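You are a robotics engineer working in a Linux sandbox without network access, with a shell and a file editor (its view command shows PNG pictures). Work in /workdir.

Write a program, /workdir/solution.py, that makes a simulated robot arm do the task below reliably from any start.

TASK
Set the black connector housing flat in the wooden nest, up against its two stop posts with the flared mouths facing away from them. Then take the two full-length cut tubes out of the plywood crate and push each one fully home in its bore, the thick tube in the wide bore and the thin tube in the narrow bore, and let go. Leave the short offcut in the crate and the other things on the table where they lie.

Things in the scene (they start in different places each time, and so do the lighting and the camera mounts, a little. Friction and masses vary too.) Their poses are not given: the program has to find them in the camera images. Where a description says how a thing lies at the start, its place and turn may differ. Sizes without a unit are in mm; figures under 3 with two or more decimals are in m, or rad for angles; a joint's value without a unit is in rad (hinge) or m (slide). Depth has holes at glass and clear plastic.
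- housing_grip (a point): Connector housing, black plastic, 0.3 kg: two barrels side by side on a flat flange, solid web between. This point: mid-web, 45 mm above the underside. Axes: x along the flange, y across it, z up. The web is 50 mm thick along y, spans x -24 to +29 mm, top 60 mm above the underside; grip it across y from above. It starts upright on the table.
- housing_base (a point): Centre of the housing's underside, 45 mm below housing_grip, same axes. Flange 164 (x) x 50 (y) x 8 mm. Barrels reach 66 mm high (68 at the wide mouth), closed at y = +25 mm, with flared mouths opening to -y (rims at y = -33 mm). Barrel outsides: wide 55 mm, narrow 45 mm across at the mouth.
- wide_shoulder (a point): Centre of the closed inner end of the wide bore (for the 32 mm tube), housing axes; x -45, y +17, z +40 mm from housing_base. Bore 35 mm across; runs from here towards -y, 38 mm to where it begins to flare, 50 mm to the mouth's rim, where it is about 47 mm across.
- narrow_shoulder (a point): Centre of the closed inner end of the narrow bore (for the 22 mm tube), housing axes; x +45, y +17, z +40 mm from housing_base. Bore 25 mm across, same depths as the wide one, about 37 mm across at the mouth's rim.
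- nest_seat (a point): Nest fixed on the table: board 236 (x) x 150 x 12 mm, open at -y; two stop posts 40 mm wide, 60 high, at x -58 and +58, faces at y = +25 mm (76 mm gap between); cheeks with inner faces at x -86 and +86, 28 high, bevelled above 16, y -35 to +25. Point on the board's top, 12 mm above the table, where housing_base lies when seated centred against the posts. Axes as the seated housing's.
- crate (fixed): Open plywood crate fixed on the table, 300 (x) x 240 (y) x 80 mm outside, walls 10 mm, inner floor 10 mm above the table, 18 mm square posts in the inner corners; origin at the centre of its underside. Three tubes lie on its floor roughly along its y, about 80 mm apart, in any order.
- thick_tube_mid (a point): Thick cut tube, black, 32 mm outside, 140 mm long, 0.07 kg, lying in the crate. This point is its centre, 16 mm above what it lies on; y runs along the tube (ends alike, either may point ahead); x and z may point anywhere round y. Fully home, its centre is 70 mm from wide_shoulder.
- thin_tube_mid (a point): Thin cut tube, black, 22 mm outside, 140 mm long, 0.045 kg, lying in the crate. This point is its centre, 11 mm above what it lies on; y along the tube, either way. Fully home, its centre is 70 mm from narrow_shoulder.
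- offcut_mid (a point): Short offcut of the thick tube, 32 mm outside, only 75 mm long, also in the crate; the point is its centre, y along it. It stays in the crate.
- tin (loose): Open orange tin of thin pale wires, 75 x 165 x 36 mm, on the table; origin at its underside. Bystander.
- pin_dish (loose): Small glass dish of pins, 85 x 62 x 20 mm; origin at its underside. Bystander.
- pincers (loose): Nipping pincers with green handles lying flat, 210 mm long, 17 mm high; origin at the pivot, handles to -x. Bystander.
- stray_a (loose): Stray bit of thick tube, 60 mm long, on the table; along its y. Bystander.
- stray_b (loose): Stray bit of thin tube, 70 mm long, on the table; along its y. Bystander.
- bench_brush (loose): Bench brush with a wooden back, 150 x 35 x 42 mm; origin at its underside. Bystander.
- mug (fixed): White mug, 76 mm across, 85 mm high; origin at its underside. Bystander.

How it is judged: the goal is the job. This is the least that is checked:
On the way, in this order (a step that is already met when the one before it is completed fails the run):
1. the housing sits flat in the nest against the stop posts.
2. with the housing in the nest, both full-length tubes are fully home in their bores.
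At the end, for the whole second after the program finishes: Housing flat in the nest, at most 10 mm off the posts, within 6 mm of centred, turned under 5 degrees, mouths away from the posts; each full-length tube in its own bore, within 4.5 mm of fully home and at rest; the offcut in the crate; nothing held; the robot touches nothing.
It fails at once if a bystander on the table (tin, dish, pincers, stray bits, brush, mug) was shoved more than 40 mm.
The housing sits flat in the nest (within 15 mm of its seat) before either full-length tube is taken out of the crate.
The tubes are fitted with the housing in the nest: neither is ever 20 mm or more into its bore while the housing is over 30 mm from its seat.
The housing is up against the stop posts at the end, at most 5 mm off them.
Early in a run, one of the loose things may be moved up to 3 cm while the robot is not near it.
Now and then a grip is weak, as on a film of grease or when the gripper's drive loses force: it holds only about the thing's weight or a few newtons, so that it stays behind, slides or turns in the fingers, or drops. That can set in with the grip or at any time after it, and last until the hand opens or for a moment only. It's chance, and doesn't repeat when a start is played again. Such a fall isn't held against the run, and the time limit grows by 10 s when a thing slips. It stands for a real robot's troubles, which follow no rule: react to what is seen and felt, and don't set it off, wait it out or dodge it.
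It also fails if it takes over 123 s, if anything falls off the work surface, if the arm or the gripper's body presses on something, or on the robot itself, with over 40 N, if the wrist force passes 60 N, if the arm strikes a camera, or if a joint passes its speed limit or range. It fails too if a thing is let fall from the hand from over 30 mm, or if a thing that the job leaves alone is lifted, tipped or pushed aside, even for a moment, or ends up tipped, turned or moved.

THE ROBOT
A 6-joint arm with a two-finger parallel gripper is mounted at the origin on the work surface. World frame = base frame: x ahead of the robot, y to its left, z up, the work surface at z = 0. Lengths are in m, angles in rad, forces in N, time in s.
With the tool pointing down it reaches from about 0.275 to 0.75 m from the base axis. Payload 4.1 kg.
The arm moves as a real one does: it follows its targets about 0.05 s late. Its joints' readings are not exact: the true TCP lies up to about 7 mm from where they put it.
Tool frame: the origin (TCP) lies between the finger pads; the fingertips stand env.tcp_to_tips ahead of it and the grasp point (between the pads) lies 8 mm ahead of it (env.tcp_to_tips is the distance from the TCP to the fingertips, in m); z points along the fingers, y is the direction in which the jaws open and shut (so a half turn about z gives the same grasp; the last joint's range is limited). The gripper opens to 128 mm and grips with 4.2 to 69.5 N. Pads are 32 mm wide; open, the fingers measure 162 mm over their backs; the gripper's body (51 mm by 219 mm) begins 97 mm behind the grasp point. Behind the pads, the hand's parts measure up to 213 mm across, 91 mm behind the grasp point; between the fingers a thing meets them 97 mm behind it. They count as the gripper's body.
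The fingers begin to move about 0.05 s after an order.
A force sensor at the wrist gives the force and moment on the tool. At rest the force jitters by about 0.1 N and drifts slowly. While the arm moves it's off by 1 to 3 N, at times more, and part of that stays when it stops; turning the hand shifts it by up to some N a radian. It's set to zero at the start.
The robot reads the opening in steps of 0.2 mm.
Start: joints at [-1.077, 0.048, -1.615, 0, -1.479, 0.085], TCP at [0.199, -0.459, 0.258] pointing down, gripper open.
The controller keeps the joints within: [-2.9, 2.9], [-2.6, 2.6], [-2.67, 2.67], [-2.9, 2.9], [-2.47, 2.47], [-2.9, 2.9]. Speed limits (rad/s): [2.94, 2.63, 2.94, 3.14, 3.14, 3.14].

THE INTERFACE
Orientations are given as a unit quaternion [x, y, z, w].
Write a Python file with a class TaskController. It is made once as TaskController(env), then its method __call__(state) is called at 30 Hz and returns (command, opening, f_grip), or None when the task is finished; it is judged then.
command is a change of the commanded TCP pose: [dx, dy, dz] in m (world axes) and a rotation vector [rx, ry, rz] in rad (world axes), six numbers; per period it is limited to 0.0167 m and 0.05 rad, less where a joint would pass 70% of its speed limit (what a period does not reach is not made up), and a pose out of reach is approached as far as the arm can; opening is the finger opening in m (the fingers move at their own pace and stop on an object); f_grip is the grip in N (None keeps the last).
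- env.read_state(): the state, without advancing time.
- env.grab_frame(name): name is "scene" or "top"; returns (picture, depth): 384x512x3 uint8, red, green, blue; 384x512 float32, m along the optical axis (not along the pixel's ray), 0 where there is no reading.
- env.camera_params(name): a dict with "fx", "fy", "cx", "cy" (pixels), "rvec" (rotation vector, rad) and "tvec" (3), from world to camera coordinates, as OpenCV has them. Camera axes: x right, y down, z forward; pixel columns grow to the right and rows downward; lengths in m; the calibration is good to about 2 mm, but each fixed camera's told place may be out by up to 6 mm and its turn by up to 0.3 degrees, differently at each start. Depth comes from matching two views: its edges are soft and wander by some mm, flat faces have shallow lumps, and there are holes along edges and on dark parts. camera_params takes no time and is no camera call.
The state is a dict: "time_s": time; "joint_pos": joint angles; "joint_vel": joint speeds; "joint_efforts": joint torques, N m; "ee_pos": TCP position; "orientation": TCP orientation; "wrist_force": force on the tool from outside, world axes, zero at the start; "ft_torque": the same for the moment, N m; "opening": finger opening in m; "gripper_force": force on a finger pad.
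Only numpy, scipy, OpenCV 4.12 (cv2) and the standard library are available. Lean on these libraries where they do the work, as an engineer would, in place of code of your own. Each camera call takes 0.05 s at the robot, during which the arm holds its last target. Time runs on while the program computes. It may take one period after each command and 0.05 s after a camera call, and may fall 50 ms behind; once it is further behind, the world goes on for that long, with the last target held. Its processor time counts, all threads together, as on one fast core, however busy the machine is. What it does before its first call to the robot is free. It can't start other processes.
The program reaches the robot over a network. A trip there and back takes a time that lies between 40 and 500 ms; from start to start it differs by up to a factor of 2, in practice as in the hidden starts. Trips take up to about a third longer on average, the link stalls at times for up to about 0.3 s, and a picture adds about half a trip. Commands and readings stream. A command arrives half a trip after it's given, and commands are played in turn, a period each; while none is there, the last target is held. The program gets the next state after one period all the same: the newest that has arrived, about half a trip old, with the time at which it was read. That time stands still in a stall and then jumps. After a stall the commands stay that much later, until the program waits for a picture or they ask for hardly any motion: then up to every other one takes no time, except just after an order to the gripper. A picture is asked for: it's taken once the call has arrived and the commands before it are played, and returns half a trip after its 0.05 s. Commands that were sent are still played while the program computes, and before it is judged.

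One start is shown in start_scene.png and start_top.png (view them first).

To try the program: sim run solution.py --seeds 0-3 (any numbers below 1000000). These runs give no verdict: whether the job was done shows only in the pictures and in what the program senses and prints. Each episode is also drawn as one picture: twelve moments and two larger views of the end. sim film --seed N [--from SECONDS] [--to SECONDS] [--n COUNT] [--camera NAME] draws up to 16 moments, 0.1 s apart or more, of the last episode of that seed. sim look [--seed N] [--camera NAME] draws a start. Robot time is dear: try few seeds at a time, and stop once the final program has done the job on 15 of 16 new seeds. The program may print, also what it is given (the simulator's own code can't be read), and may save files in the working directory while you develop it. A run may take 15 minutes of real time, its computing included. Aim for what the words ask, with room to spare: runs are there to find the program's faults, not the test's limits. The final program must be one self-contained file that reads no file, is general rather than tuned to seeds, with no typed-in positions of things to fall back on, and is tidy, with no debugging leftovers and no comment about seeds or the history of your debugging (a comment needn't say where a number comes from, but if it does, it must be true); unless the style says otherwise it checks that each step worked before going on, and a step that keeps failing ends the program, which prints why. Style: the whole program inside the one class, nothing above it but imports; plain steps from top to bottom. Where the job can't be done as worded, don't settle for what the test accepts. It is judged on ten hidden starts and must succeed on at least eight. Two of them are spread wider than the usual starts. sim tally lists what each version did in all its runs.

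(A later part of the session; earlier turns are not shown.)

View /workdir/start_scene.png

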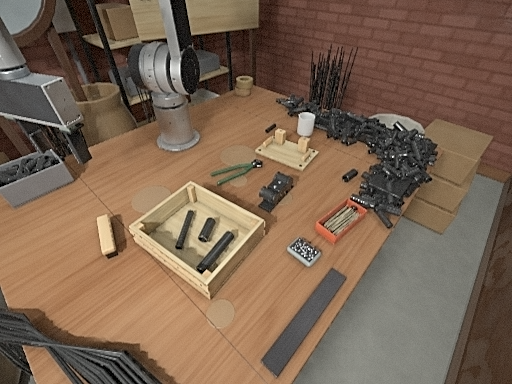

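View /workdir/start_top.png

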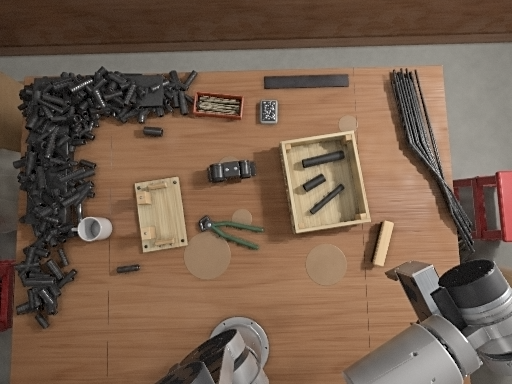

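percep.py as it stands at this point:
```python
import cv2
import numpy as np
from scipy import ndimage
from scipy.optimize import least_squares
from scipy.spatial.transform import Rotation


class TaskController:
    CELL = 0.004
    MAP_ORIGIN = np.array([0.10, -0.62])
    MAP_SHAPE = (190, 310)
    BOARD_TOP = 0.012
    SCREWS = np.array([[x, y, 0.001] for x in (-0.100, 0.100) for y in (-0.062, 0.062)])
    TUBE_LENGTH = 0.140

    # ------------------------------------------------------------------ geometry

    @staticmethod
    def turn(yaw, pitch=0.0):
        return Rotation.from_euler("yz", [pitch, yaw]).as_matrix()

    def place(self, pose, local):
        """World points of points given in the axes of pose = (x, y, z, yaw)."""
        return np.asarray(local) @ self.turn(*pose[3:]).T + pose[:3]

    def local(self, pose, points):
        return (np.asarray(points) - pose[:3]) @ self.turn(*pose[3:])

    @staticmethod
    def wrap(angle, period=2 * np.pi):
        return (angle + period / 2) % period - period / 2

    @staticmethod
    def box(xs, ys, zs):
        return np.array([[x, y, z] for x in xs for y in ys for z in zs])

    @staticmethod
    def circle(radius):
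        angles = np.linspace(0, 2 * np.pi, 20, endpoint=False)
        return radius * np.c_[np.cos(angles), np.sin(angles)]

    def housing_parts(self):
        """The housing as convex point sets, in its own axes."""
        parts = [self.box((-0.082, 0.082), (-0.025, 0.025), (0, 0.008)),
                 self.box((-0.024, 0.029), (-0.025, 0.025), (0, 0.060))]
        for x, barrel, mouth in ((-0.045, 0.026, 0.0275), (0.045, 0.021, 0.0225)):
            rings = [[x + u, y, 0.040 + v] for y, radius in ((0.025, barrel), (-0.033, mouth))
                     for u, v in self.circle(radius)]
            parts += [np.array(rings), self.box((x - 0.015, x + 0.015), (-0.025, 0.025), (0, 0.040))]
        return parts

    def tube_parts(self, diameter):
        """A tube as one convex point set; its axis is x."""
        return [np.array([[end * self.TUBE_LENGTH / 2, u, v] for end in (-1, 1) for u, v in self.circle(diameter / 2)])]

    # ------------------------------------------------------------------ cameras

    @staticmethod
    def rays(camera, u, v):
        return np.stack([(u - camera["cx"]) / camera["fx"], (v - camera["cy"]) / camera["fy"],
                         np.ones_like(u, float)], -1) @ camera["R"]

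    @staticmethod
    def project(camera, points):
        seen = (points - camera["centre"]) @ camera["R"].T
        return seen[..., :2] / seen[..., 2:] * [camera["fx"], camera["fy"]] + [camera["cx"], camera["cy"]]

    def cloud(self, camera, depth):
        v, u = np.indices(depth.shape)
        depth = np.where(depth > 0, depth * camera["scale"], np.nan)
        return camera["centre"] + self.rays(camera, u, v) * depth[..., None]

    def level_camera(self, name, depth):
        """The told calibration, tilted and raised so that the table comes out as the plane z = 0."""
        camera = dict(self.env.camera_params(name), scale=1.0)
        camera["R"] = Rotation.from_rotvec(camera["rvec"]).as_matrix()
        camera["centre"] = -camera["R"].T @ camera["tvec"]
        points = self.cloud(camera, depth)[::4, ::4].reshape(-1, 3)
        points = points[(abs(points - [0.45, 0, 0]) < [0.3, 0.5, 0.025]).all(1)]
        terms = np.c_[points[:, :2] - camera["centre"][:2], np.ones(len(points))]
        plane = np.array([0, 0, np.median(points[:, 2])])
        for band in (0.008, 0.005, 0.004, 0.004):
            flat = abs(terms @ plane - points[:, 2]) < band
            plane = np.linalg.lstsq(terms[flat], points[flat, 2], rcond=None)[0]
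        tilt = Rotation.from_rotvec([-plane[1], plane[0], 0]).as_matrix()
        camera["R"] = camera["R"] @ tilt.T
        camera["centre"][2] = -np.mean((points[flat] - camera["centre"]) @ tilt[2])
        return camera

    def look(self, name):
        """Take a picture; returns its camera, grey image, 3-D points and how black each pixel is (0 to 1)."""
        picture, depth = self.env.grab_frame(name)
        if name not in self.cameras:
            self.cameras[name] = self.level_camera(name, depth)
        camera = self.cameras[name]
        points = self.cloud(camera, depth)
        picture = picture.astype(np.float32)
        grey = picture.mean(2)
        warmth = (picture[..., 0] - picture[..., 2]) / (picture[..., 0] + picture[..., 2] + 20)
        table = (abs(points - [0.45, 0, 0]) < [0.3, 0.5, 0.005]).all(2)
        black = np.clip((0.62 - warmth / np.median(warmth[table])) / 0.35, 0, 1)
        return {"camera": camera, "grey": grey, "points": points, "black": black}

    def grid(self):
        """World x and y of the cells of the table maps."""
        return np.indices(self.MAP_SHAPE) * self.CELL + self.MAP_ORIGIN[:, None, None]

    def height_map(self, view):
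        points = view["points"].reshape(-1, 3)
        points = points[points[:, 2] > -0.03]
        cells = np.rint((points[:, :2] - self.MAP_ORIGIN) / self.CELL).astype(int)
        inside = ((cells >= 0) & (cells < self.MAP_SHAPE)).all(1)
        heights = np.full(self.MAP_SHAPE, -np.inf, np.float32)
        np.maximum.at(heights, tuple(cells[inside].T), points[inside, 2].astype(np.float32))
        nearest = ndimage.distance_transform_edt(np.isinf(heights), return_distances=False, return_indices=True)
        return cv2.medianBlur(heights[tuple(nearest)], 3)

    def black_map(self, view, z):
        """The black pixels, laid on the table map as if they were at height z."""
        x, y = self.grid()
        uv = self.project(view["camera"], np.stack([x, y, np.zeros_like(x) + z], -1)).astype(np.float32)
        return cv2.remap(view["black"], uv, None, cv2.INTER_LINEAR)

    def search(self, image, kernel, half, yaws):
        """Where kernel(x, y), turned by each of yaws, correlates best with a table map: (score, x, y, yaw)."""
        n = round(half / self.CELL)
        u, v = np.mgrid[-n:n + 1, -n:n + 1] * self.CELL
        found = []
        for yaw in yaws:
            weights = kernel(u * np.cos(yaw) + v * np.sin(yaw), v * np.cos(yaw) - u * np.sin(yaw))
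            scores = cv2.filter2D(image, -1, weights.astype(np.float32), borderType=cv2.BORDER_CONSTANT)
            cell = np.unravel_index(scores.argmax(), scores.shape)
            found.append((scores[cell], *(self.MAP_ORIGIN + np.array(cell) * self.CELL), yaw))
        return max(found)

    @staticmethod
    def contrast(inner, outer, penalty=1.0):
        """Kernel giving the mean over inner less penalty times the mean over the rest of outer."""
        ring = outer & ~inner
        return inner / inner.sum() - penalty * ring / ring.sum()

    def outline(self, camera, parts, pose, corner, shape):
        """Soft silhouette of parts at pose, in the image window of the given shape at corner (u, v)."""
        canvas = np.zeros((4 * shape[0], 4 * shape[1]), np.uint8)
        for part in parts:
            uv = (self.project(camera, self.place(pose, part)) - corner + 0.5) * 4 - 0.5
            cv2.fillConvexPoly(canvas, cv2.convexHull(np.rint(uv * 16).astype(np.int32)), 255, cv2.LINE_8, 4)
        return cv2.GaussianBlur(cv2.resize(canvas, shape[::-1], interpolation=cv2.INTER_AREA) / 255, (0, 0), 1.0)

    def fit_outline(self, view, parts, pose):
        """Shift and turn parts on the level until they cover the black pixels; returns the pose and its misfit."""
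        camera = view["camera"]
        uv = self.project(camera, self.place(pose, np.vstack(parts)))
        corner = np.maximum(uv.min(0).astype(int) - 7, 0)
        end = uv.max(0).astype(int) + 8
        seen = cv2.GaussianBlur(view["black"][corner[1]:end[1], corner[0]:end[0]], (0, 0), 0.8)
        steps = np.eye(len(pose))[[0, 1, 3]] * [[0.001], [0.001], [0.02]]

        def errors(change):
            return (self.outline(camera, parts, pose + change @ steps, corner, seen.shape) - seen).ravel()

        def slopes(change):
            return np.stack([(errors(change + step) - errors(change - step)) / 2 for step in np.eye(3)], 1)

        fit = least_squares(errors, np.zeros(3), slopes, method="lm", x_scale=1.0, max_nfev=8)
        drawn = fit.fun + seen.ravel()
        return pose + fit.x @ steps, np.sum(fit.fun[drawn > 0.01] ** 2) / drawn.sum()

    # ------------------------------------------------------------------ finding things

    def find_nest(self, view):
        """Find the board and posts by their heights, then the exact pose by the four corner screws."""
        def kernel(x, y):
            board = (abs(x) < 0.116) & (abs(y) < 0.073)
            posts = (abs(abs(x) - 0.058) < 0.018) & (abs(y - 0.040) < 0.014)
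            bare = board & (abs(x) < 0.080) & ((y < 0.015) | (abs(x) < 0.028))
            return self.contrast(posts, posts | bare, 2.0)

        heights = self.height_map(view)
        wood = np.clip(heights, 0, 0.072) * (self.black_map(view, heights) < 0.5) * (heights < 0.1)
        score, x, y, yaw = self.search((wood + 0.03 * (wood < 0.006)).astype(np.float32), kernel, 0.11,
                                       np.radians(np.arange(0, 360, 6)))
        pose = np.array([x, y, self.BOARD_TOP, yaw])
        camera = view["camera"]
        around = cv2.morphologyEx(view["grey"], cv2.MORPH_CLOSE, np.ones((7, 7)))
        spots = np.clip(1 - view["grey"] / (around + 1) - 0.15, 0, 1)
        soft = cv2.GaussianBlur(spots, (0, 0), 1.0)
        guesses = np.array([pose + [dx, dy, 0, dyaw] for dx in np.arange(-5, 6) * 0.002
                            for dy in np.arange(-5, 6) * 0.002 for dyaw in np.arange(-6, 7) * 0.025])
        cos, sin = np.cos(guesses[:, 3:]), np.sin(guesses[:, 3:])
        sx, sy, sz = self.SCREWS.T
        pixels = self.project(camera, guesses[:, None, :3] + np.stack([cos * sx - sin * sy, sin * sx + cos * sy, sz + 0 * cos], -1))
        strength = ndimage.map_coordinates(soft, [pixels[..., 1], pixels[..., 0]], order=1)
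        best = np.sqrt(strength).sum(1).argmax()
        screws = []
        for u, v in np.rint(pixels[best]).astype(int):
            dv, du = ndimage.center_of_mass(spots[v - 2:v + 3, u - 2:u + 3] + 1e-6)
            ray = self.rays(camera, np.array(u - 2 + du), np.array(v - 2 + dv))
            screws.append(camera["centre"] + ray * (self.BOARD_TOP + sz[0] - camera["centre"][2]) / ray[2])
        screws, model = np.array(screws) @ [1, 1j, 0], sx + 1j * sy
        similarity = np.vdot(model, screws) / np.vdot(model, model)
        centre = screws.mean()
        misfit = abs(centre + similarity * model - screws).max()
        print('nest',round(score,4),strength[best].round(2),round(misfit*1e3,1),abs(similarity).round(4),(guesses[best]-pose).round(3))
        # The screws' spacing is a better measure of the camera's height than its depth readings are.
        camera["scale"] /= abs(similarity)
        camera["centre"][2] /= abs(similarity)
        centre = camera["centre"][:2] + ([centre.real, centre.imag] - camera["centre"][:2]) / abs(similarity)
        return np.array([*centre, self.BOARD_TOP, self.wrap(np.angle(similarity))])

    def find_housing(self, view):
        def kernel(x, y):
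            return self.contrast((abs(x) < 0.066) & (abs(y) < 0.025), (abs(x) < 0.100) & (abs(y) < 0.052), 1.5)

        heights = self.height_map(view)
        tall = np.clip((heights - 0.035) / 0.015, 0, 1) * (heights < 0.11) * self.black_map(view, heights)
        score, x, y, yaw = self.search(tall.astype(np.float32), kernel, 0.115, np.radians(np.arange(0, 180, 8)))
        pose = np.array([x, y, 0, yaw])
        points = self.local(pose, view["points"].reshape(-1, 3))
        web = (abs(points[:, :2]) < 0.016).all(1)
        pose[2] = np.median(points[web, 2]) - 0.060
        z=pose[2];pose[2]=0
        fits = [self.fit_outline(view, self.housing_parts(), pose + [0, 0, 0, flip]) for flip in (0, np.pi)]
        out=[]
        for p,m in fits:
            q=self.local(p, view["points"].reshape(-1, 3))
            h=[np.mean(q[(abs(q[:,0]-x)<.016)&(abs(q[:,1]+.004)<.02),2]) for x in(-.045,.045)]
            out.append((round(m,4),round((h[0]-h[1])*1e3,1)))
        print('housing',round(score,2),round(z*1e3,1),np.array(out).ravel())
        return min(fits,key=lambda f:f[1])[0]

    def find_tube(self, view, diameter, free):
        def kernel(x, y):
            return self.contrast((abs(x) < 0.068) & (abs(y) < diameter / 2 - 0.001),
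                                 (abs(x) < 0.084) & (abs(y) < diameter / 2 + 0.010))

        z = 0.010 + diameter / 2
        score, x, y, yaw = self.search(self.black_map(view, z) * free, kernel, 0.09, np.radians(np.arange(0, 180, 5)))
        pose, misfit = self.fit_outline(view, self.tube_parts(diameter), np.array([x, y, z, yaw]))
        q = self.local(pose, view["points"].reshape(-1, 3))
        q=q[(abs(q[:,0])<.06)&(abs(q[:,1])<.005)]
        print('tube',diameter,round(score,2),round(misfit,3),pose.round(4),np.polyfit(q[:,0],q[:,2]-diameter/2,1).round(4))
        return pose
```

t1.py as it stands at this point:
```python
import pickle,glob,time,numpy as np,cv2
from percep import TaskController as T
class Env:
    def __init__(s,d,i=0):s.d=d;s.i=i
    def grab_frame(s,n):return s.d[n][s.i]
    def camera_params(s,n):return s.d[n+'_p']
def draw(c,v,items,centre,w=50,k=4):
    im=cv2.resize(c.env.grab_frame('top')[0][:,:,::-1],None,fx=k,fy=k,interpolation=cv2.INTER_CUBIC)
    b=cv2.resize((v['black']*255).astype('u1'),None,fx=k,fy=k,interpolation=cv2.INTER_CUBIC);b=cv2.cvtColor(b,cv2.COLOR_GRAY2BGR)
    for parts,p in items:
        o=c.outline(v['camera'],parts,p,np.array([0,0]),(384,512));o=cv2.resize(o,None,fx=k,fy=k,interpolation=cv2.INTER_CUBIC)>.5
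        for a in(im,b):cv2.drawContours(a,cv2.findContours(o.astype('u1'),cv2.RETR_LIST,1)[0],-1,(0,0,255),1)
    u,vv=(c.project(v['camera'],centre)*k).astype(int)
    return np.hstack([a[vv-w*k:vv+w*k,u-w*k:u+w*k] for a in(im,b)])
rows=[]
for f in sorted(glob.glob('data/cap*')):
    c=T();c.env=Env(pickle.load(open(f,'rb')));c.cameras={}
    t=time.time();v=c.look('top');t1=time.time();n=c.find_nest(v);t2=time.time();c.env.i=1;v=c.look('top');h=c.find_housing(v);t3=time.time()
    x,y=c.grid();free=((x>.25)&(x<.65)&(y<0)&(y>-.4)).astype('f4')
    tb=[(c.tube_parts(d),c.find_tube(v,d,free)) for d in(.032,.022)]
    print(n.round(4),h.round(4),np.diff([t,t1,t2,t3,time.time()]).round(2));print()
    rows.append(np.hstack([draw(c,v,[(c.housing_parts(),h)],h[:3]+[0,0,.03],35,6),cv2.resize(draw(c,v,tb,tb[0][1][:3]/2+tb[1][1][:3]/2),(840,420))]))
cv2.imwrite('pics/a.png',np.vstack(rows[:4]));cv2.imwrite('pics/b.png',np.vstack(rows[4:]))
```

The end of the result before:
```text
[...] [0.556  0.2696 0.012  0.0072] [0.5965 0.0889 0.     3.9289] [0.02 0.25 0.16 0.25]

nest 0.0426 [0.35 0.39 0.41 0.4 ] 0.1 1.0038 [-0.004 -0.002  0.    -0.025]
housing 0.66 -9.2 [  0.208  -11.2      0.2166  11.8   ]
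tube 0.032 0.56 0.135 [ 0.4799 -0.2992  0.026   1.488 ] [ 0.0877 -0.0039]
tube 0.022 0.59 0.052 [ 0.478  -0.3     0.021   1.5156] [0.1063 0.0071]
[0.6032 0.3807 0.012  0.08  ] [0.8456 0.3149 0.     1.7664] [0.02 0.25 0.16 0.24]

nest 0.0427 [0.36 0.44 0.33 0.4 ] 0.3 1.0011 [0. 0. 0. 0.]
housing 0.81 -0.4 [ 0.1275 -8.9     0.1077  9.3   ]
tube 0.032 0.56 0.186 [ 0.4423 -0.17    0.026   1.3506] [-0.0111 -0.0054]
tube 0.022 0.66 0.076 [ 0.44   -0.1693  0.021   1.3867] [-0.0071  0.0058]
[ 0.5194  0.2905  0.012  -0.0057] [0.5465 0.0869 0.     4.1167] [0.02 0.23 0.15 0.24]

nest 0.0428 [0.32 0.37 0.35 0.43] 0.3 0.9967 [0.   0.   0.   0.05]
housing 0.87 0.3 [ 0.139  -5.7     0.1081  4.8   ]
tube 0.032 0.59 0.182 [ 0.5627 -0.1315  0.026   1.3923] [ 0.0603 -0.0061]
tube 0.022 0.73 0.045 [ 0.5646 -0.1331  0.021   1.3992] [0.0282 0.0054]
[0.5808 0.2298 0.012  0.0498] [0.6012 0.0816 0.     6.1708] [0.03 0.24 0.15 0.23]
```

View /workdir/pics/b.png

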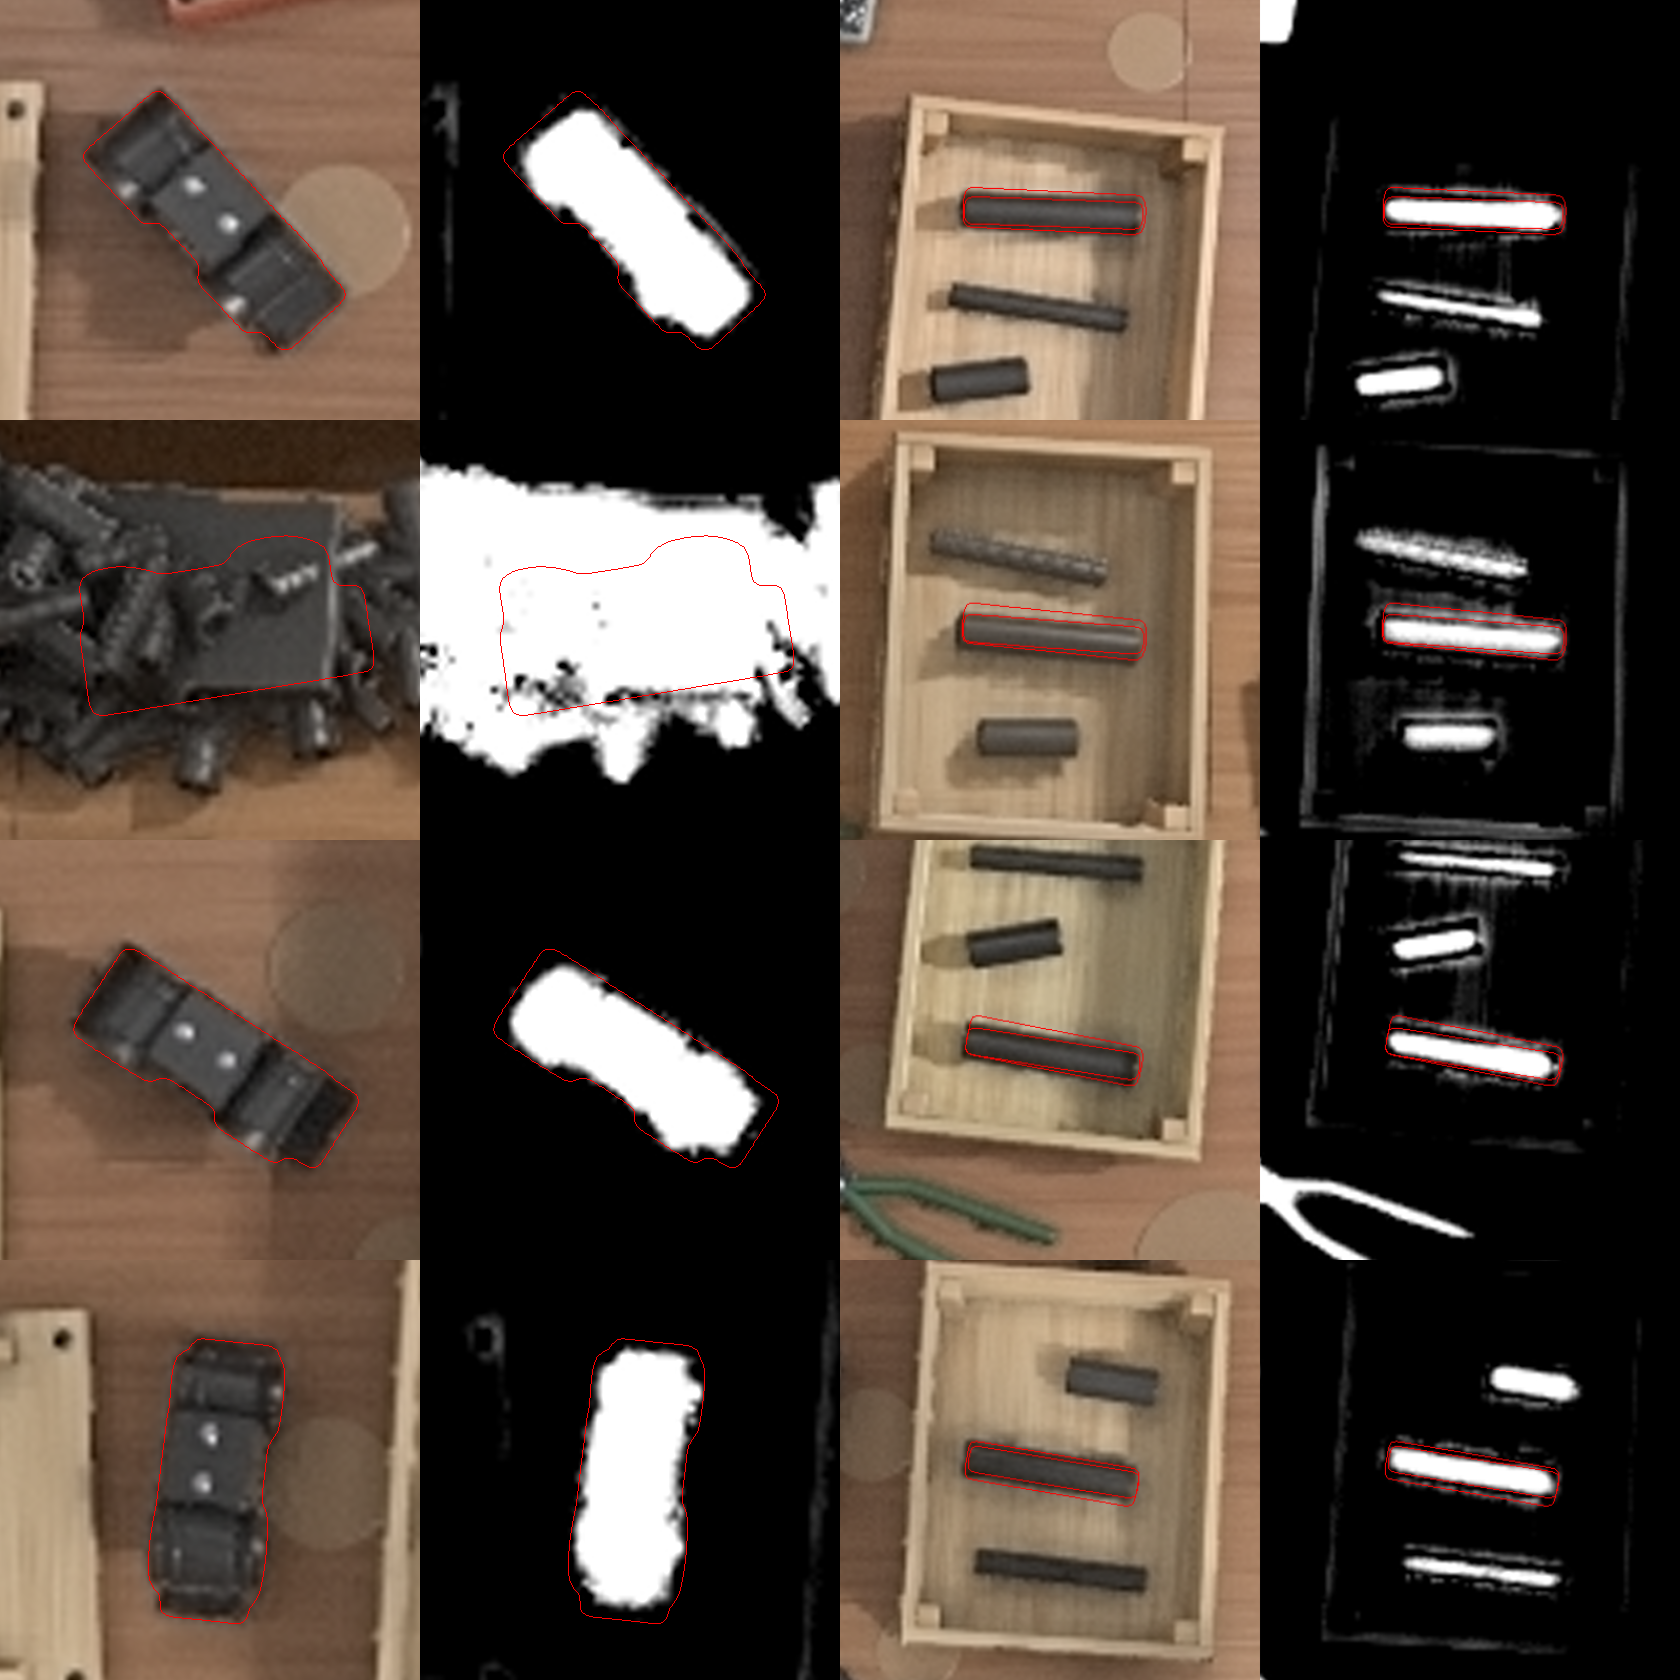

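```bash
cd /workdir; python3 - <<'E'
s=open('percep.py').read()
a=s.index("        black = np.clip((0.62");b=s.index("        return {\"camera\"")
s=s[:a]+'''        colourless = np.clip((0.80 - warmth / np.median(warmth[table])) / 0.3, 0, 1)
        # Colour is blurred in the pictures, so it only says where to look; the edges come from brightness.
        core = cv2.morphologyEx(((colourless > 0.5) & (red < 0.75 * np.median(red[table]))).astype(np.float32),
                                cv2.MORPH_CLOSE, np.ones((3, 3)))
        inside = cv2.blur(red * core, (9, 9)) / (cv2.blur(core, (9, 9)) + 1e-6)
        outside = cv2.dilate(cv2.medianBlur(red, 3), np.ones((5, 5)))
        edge = np.clip(1.5 - 2 * (red - inside) / np.maximum(outside - inside, 20), 0, 1)
        black = np.maximum(core, edge * cv2.dilate(core, np.ones((5, 5))))
'''+s[b:]
s=s.replace("        grey = picture.mean(2)\n","        grey, red = picture.mean(2), picture[..., 0].copy()\n")
s=s.replace('''        score, x, y, yaw = self.search(tall.astype(np.float32), kernel, 0.115''','''        tall = np.where(np.hypot(*self.grid()) > 0.80, tall, tall)
        score, x, y, yaw = self.search(tall.astype(np.float32), kernel, 0.115''')
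open('percep.py','w').write(s)
E
OMP_NUM_THREADS=1 python3 t1.py | grep -v nest
```

View /workdir/pics/b.png

```text
housing 0.87 -0.8 [ 0.0405 -5.9     0.0207  5.4   ]
tube 0.032 0.77 0.015 [ 0.4361 -0.3501  0.026   1.349 ] [-0.0069 -0.0006]
tube 0.022 0.74 0.022 [ 0.5181 -0.358   0.021   1.3622] [-0.0096 -0.0017]
[ 0.4312  0.1878  0.012  -0.0565] [6.4060e-01 1.6000e-03 0.0000e+00 4.2288e+00] [0.03 0.23 0.15 0.22]

housing 0.87 -0.1 [ 0.0463 -3.2     0.0129  3.    ]
tube 0.032 0.63 0.169 [ 0.5112 -0.2205  0.026   1.7209] [ 0.036  -0.0125]
tube 0.022 0.75 0.032 [ 0.5117 -0.2219  0.021   1.7124] [ 0.0379 -0.0025]
[0.4317 0.2834 0.012  0.0697] [0.6487 0.0852 0.     5.2   ] [0.03 0.23 0.15 0.22]

housing 0.86 2.0 [ 0.0491 -7.3     0.02    8.8   ]
tube 0.032 0.81 0.009 [ 0.4965 -0.328   0.026   1.4425] [ 0.0197 -0.0004]
tube 0.022 0.77 0.11 [ 0.3105 -0.062   0.021   1.2471] [ 0.0422 -0.0217]
[ 0.5564  0.3147  0.012  -0.1259] [0.5438 0.138  0.     5.9852] [0.03 0.24 0.13 0.22]

housing 0.87 -1.6 [ 0.0381 -4.8     0.0234  4.8   ]
tube 0.032 0.77 0.045 [ 0.3498 -0.2787  0.026   1.3337] [ 0.0142 -0.0143]
tube 0.022 0.77 0.1 [ 0.3987 -0.0576  0.021   1.4829] [-0.0113 -0.0228]
[0.4047 0.3103 0.012  0.0302] [0.5549 0.0951 0.     4.3998] [0.03 0.25 0.17 0.23]

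housing 0.85 -0.7 [  0.0546 -11.7      0.0496  12.3   ]
tube 0.032 0.77 0.114 [ 0.3377 -0.0358  0.026   0.8249] [ 0.0223 -0.0335]
tube 0.022 0.76 0.021 [ 0.5147 -0.3057  0.021   1.4635] [-0.0505 -0.0045]
[0.556  0.2696 0.012  0.0072] [0.5959 0.0904 0.     3.9454] [0.02 0.24 0.15 0.23]

housing 0.88 0.1 [ 0.0397 -3.8     0.02    4.2   ]
tube 0.032 0.73 0.133 [ 0.2806 -0.0648  0.026   1.2924] [-0.0285 -0.0303]
tube 0.022 0.75 0.106 [ 0.3258 -0.0688  0.021   1.5368] [ 0.0323 -0.0217]
[0.6032 0.3807 0.012  0.08  ] [0.4732 0.1225 0.     3.9897] [0.02 0.24 0.17 0.25]

housing 0.86 -0.8 [ 0.0447 -7.5     0.0416  7.4   ]
tube 0.032 0.76 0.039 [ 0.4388 -0.1679  0.026   1.3747] [-0.0206 -0.0036]
tube 0.022 0.81 0.029 [ 0.5945 -0.1789  0.021   1.4466] [ 0.0262 -0.0025]
[ 0.5194  0.2905  0.012  -0.0057] [0.5469 0.0898 0.     4.1306] [0.03 0.26 0.17 0.24]

housing 0.85 0.4 [ 0.0363 -6.7     0.0234  5.6   ]
tube 0.032 0.82 0.044 [ 0.4807 -0.1376  0.026   1.4455] [ 0.0367 -0.0161]
tube 0.022 0.81 0.085 [ 0.3232 -0.0578  0.021   1.1785] [-0.0484 -0.0213]
[0.5808 0.2298 0.012  0.0498] [0.6025 0.0812 0.     6.1686] [0.02 0.23 0.15 0.23]
```

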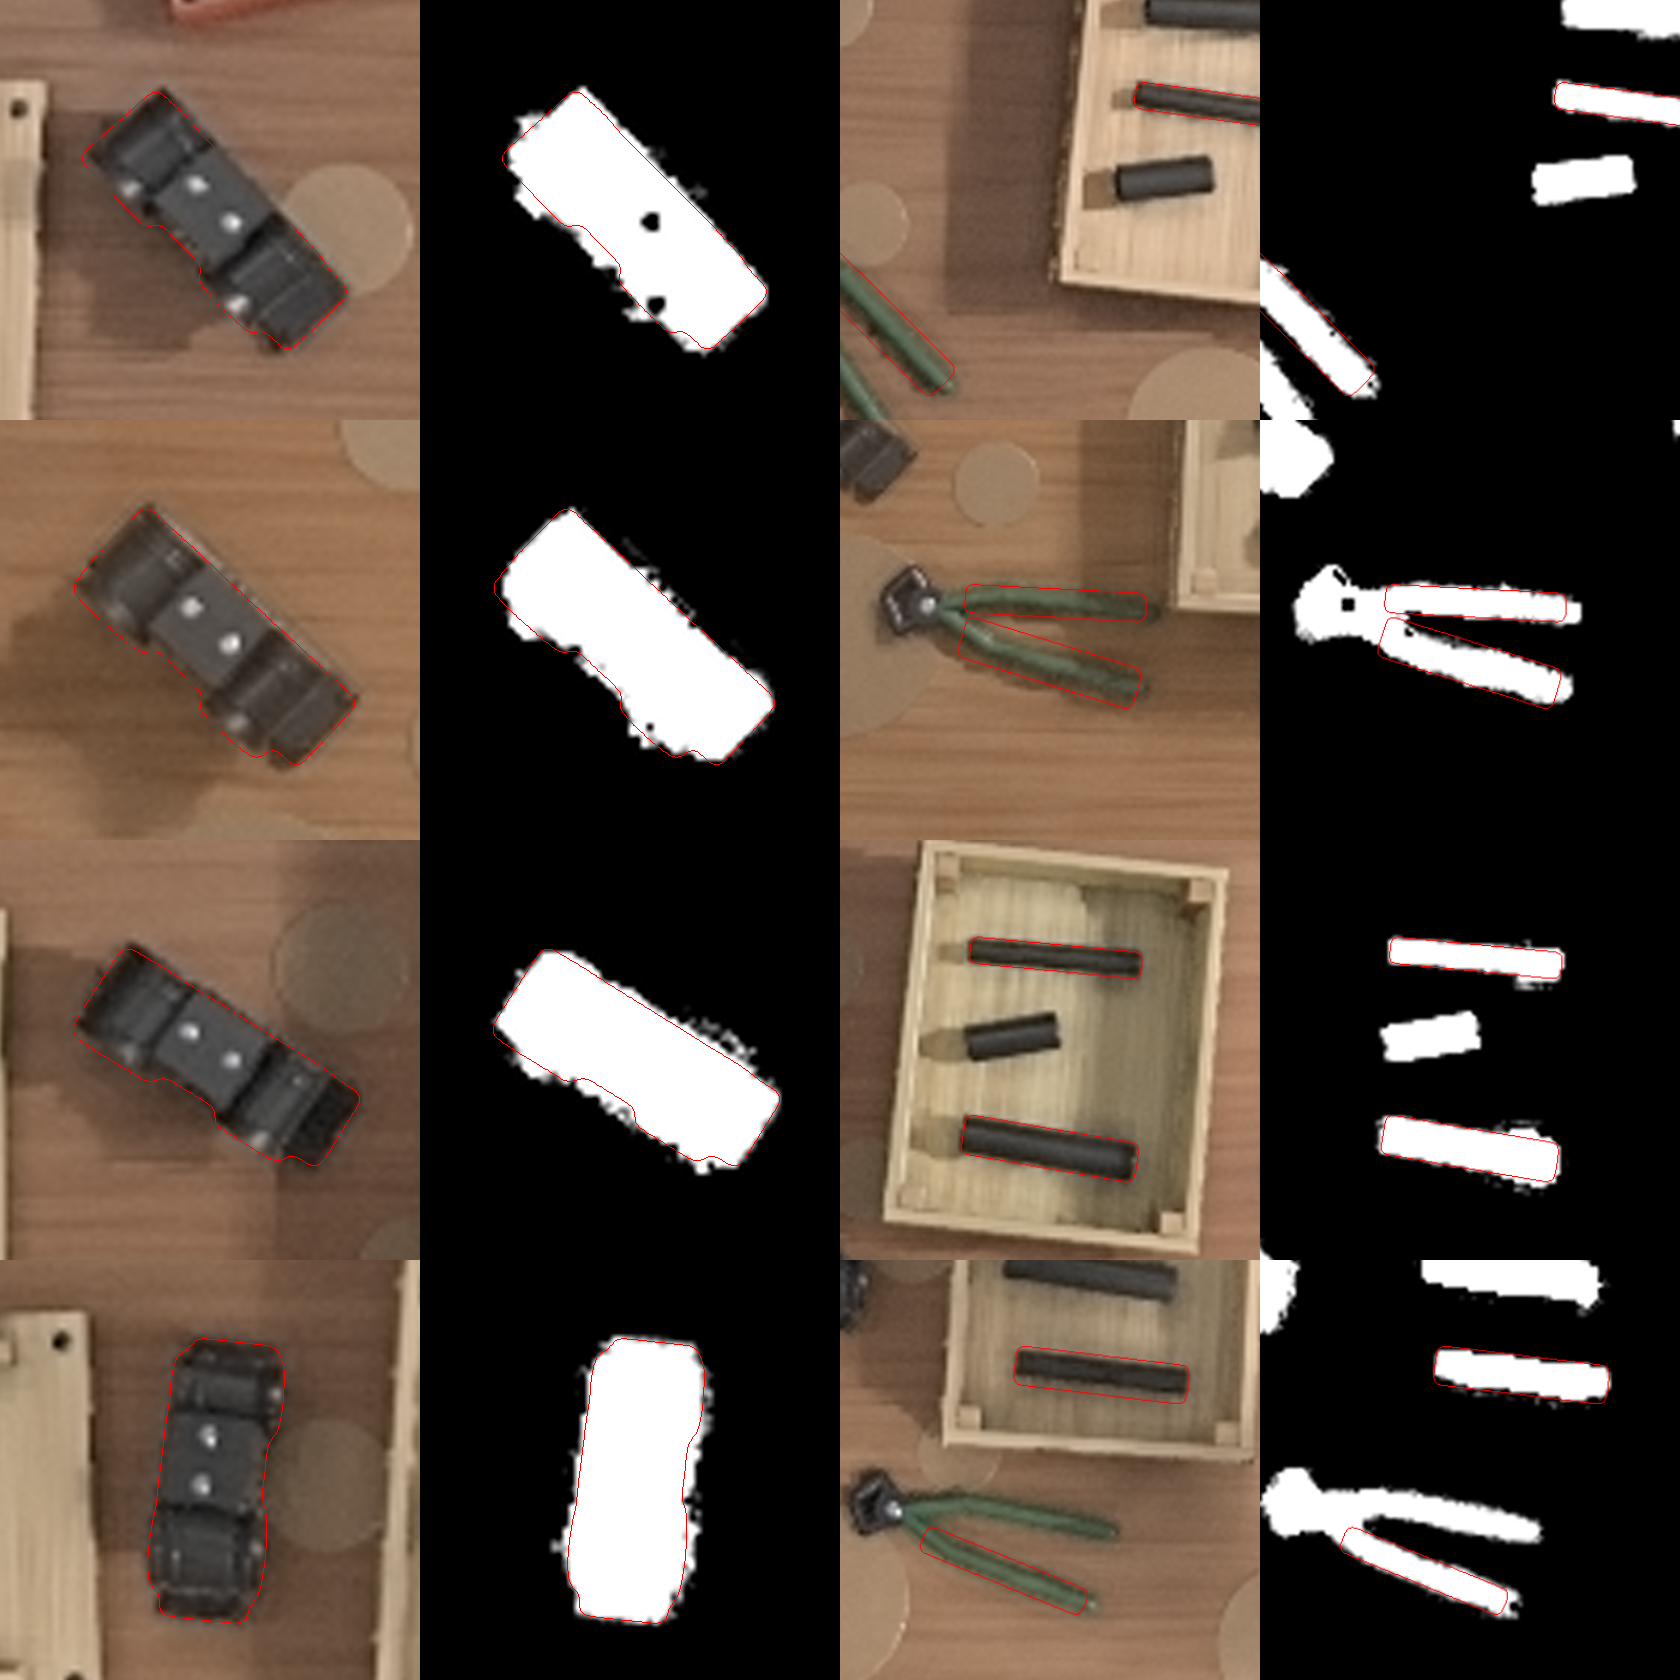

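```bash
cd /workdir; python3 - <<'E'
s=open('percep.py').read()
a=s.index("        colourless =");b=s.index("    def grid")
s=s[:a]+'''        black = np.clip((0.75 - warmth / np.median(warmth[table])) / 0.35, 0, 1)
        black *= (picture[..., 1] < 1.12 * red + 3) & (cv2.medianBlur(red, 5) < 0.85 * np.median(red[table]))
        # Colour is blurred in the pictures, so outlines are fitted to the edges in brightness.
        shade = cv2.GaussianBlur(np.log(cv2.morphologyEx(red, cv2.MORPH_OPEN, np.ones((3, 3))) + 30), (0, 0), 0.7)
        dv, du = np.gradient(shade)
        steepness = np.hypot(du, dv) + 0.15
        edges = np.gradient(du / steepness, axis=1) + np.gradient(dv / steepness, axis=0)
        return {"camera": camera, "grey": grey, "points": points, "black": black, "edges": edges}

'''+s[b:]
a=s.index("    def fit_outline");b=s.index("    # ------------------------------------------------------------------ finding")
s=s[:a]+'''    def fit_outline(self, view, parts, pose):
        """Shift and turn parts on the level until their outline lies on the edge of a black thing.

        Returns the pose and the mean strength of the edge along the outline."""
        camera = view["camera"]
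        uv = self.project(camera, self.place(pose, np.vstack(parts)))
        corner = np.maximum(uv.min(0).astype(int) - 7, 0)
        end = uv.max(0).astype(int) + 8
        window = np.s_[corner[1]:end[1], corner[0]:end[0]]
        edges = view["edges"][window]
        reward = edges + 0.1 * (view["black"][window] - 0.3)
        steps = np.eye(len(pose))[[0, 1, 3]] * [[0.001], [0.001], [0.02]]

        def drawn(change):
            return self.outline(camera, parts, pose + change @ steps, corner, edges.shape)

        fit = minimize(lambda change: -np.sum(drawn(change) * reward), np.zeros(3), method="Nelder-Mead",
                       options={"initial_simplex": 3 * np.eye(4, 3) - 0.75, "xatol": 0.15, "fatol": 1, "maxfev": 90})
        mask = drawn(fit.x)
        return pose + fit.x @ steps, np.sum(mask * edges) / np.hypot(*np.gradient(mask)).sum()

'''+s[b:]
s=s.replace("return cv2.GaussianBlur(cv2.resize(canvas, shape[::-1], interpolation=cv2.INTER_AREA) / 255, (0, 0), 1.0)","return cv2.resize(canvas, shape[::-1], interpolation=cv2.INTER_AREA) / 255")
s=s.replace("import least_squares","import minimize").replace("min(fits,key","max(fits,key")
s=s[:s.index("    def find_tube")]+'''    def find_tube(self, view, diameter, free):
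        def kernel(x, y):
            return self.contrast((abs(x) < 0.066) & (abs(y) < 0.008), (abs(x) < 0.090) & (abs(y) < 0.028))

        image = self.black_map(view, 0.025) * free
        cells = np.stack([*self.grid(), np.zeros(self.MAP_SHAPE)], -1)
        found=[]
        for _ in range(2):
            score, x, y, yaw = self.search(image, kernel, 0.095, np.radians(np.arange(0, 180, 6)))
            pose=np.array([x,y,.01+diameter/2,yaw])
            image[(abs(self.local(pose,cells)[...,:2])<[.08,.02]).all(2)]=0
            pose, strength = self.fit_outline(view, self.tube_parts(diameter), pose)
            q = self.local(pose, view["points"].reshape(-1, 3))
            q=q[(abs(q[:,0])<.06)&(abs(q[:,1])<.005)]
            print('tube',diameter,round(score,2),round(strength,3),pose.round(4),np.polyfit(q[:,0],q[:,2]-diameter/2,1).round(4))
            found.append((strength,pose))
        return max(found,key=lambda f:f[0])[1]
'''
open('percep.py','w').write(s)
s=open('t1.py').read()
s=s.replace("free=((x>.25)&(x<.65)&(y<0)&(y>-.4)).astype('f4')","""free=((np.hypot(x,y)<.78)&(np.hypot(x-h[0],y-h[1])>.09)).astype('f4')
    from scipy import ndimage as ndi
    th=cv2.morphologyEx(v['grey'],cv2.MORPH_TOPHAT,np.ones((5,5)));S=[]
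    for sx in(-.010,.014):
        uv=c.project(v['camera'],c.place(h,[sx,0,.061]))
        for it in range(2):
            u,w=np.rint(uv).astype(int);dv,du=ndi.center_of_mass(np.clip(th[w-2:w+3,u-2:u+3]-25,0,None));uv=np.array([u-2+du,w-2+dv])
        r=c.rays(v['camera'],*map(np.array,uv));C=v['camera']['centre'];S.append(c.local(h,C+r*(.061-C[2])/r[2])[:2]*1e3)
    print('SCREWS',np.mean(S,0).round(1),(S[1]-S[0]).round(1))""")
open('t1.py','w').write(s)
E
OMP_NUM_THREADS=1 python3 t1.py | grep -v nest
```

View /workdir/pics/b.png

```text
housing 0.87 -1.3 [ 0.4181 -5.5     0.4925  6.    ]
SCREWS [3.9 1.6] [28.5 -0.2]
tube 0.032 0.75 0.573 [ 0.4366 -0.349   0.026   1.3568] [-0.0111 -0.0006]
tube 0.032 0.74 0.379 [ 0.514  -0.3551  0.026   1.3561] [ 0.0189 -0.0145]
tube 0.022 0.75 0.404 [ 0.4371 -0.3508  0.021   1.3539] [-0.0021  0.0096]
tube 0.022 0.74 0.598 [ 0.5183 -0.3575  0.021   1.3707] [-0.0103 -0.0017]
[ 0.4312  0.1878  0.012  -0.0565] [6.4140e-01 1.0000e-03 0.0000e+00 4.2294e+00] [0.04 0.22 0.16 0.41]

housing 0.85 -0.9 [ 0.3727 -3.8     0.4477  2.7   ]
SCREWS [ 2.6 -1.8] [28.9 -0.8]
tube 0.032 0.71 0.47 [ 0.3506 -0.2587  0.026   1.6866] [-0.0205 -0.0012]
tube 0.032 0.66 0.246 [0.3106 0.1035 0.026  1.913 ] [ 0.0245 -0.0301]
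tube 0.022 0.71 0.307 [ 0.3583 -0.2583  0.021   1.654 ] [0.0051 0.0087]
tube 0.022 0.66 0.39 [0.3104 0.1043 0.021  1.9595] [-0.0043 -0.0195]
[0.4317 0.2834 0.012  0.0697] [0.6486 0.0853 0.     5.2095] [0.02 0.23 0.15 0.41]

housing 0.85 2.0 [ 0.3319 -7.3     0.406   9.1   ]
SCREWS [ 2.1 -1.7] [28.7 -1. ]
tube 0.032 0.84 0.588 [ 0.4962 -0.3266  0.026   1.4424] [ 0.0184 -0.0004]
tube 0.032 0.69 0.415 [ 0.5688 -0.3477  0.026   1.2072] [-0.0192 -0.0152]
tube 0.022 0.84 0.439 [ 0.4968 -0.3264  0.021   1.443 ] [0.0213 0.0097]
tube 0.022 0.69 0.57 [ 0.5711 -0.3504  0.021   1.1907] [ 0.0035 -0.0024]
[ 0.5564  0.3147  0.012  -0.1259] [0.5433 0.1368 0.     5.9934] [0.02 0.24 0.15 0.41]

housing 0.86 -1.6 [ 0.3925 -4.7     0.4466  4.8   ]
SCREWS [2.9 1.3] [28.6 -0.6]
tube 0.032 0.82 0.454 [ 0.3487 -0.2779  0.026   1.3293] [ 0.0188 -0.0146]
tube 0.032 0.71 0.256 [ 0.4032 -0.0632  0.026   1.4407] [-0.0103 -0.031 ]
tube 0.022 0.82 0.557 [ 0.3515 -0.2793  0.021   1.3259] [ 0.0152 -0.0042]
tube 0.022 0.71 0.372 [ 0.3987 -0.0621  0.021   1.4577] [ 0.0053 -0.0222]
[0.4047 0.3103 0.012  0.0302] [0.5557 0.0948 0.     4.3935] [0.02 0.24 0.16 0.45]

housing 0.81 -0.7 [  0.3943 -11.7      0.4161  13.8   ]
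SCREWS [3.2 2.5] [29.   0.3]
tube 0.032 0.77 0.568 [ 0.5905 -0.3122  0.026   1.55  ] [-0.0101 -0.0036]
tube 0.032 0.72 0.39 [ 0.5138 -0.3037  0.026   1.5041] [-0.0773 -0.0156]
tube 0.022 0.77 0.385 [ 0.5914 -0.3129  0.021   1.549 ] [-0.0069  0.0064]
tube 0.022 0.72 0.586 [ 0.5145 -0.3047  0.021   1.4501] [-0.0516 -0.0045]
[0.556  0.2696 0.012  0.0072] [0.5963 0.0893 0.     3.9126] [0.03 0.24 0.15 0.41]

housing 0.79 0.1 [ 0.3529 -3.1     0.3816  3.3   ]
SCREWS [3.1 3.9] [29.3 -0.1]
tube 0.032 0.71 0.331 [ 0.5309 -0.269   0.026   1.4105] [ 0.027  -0.0207]
tube 0.032 0.68 0.453 [ 0.4732 -0.2938  0.026   1.5088] [ 0.037  -0.0015]
tube 0.022 0.71 0.384 [ 0.5378 -0.2721  0.021   1.3933] [ 0.0175 -0.0032]
tube 0.022 0.68 0.327 [ 0.4729 -0.2947  0.021   1.4814] [0.0391 0.0086]
[0.6032 0.3807 0.012  0.08  ] [0.4742 0.1232 0.     3.9937] [0.03 0.23 0.15 0.39]

housing 0.83 -0.8 [ 0.3731 -7.7     0.406   7.    ]
SCREWS [3.4 2.1] [28.3 -0.3]
tube 0.032 0.75 0.587 [ 0.4389 -0.1662  0.026   1.3724] [-0.019  -0.0036]
tube 0.032 0.63 0.271 [ 0.2762 -0.0755  0.026   1.0441] [-0.0098 -0.0306]
tube 0.022 0.75 0.432 [ 0.4393 -0.1659  0.021   1.3692] [-0.0173  0.0063]
tube 0.022 0.63 0.419 [ 0.274  -0.0762  0.021   1.0444] [-0.0089 -0.0207]
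[ 0.5194  0.2905  0.012  -0.0057] [0.5478 0.0898 0.     4.1026] [0.03 0.22 0.15 0.4 ]

housing 0.87 0.3 [ 0.3492 -7.6     0.4087  5.7   ]
SCREWS [1.5 0.3] [27.8 -0.5]
tube 0.032 0.73 0.563 [ 0.5651 -0.1296  0.026   1.4174] [ 0.0027 -0.0043]
tube 0.032 0.67 0.239 [ 0.3727 -0.0789  0.026   1.3893] [ 0.0448 -0.0361]
tube 0.022 0.73 0.397 [ 0.5656 -0.1299  0.021   1.421 ] [0.0031 0.006 ]
tube 0.022 0.67 0.367 [ 0.3685 -0.0742  0.021   1.3795] [ 0.0262 -0.0223]
[0.5808 0.2298 0.012  0.0498] [0.6026 0.081  0.     6.1606] [0.03 0.24 0.16 0.41]
```

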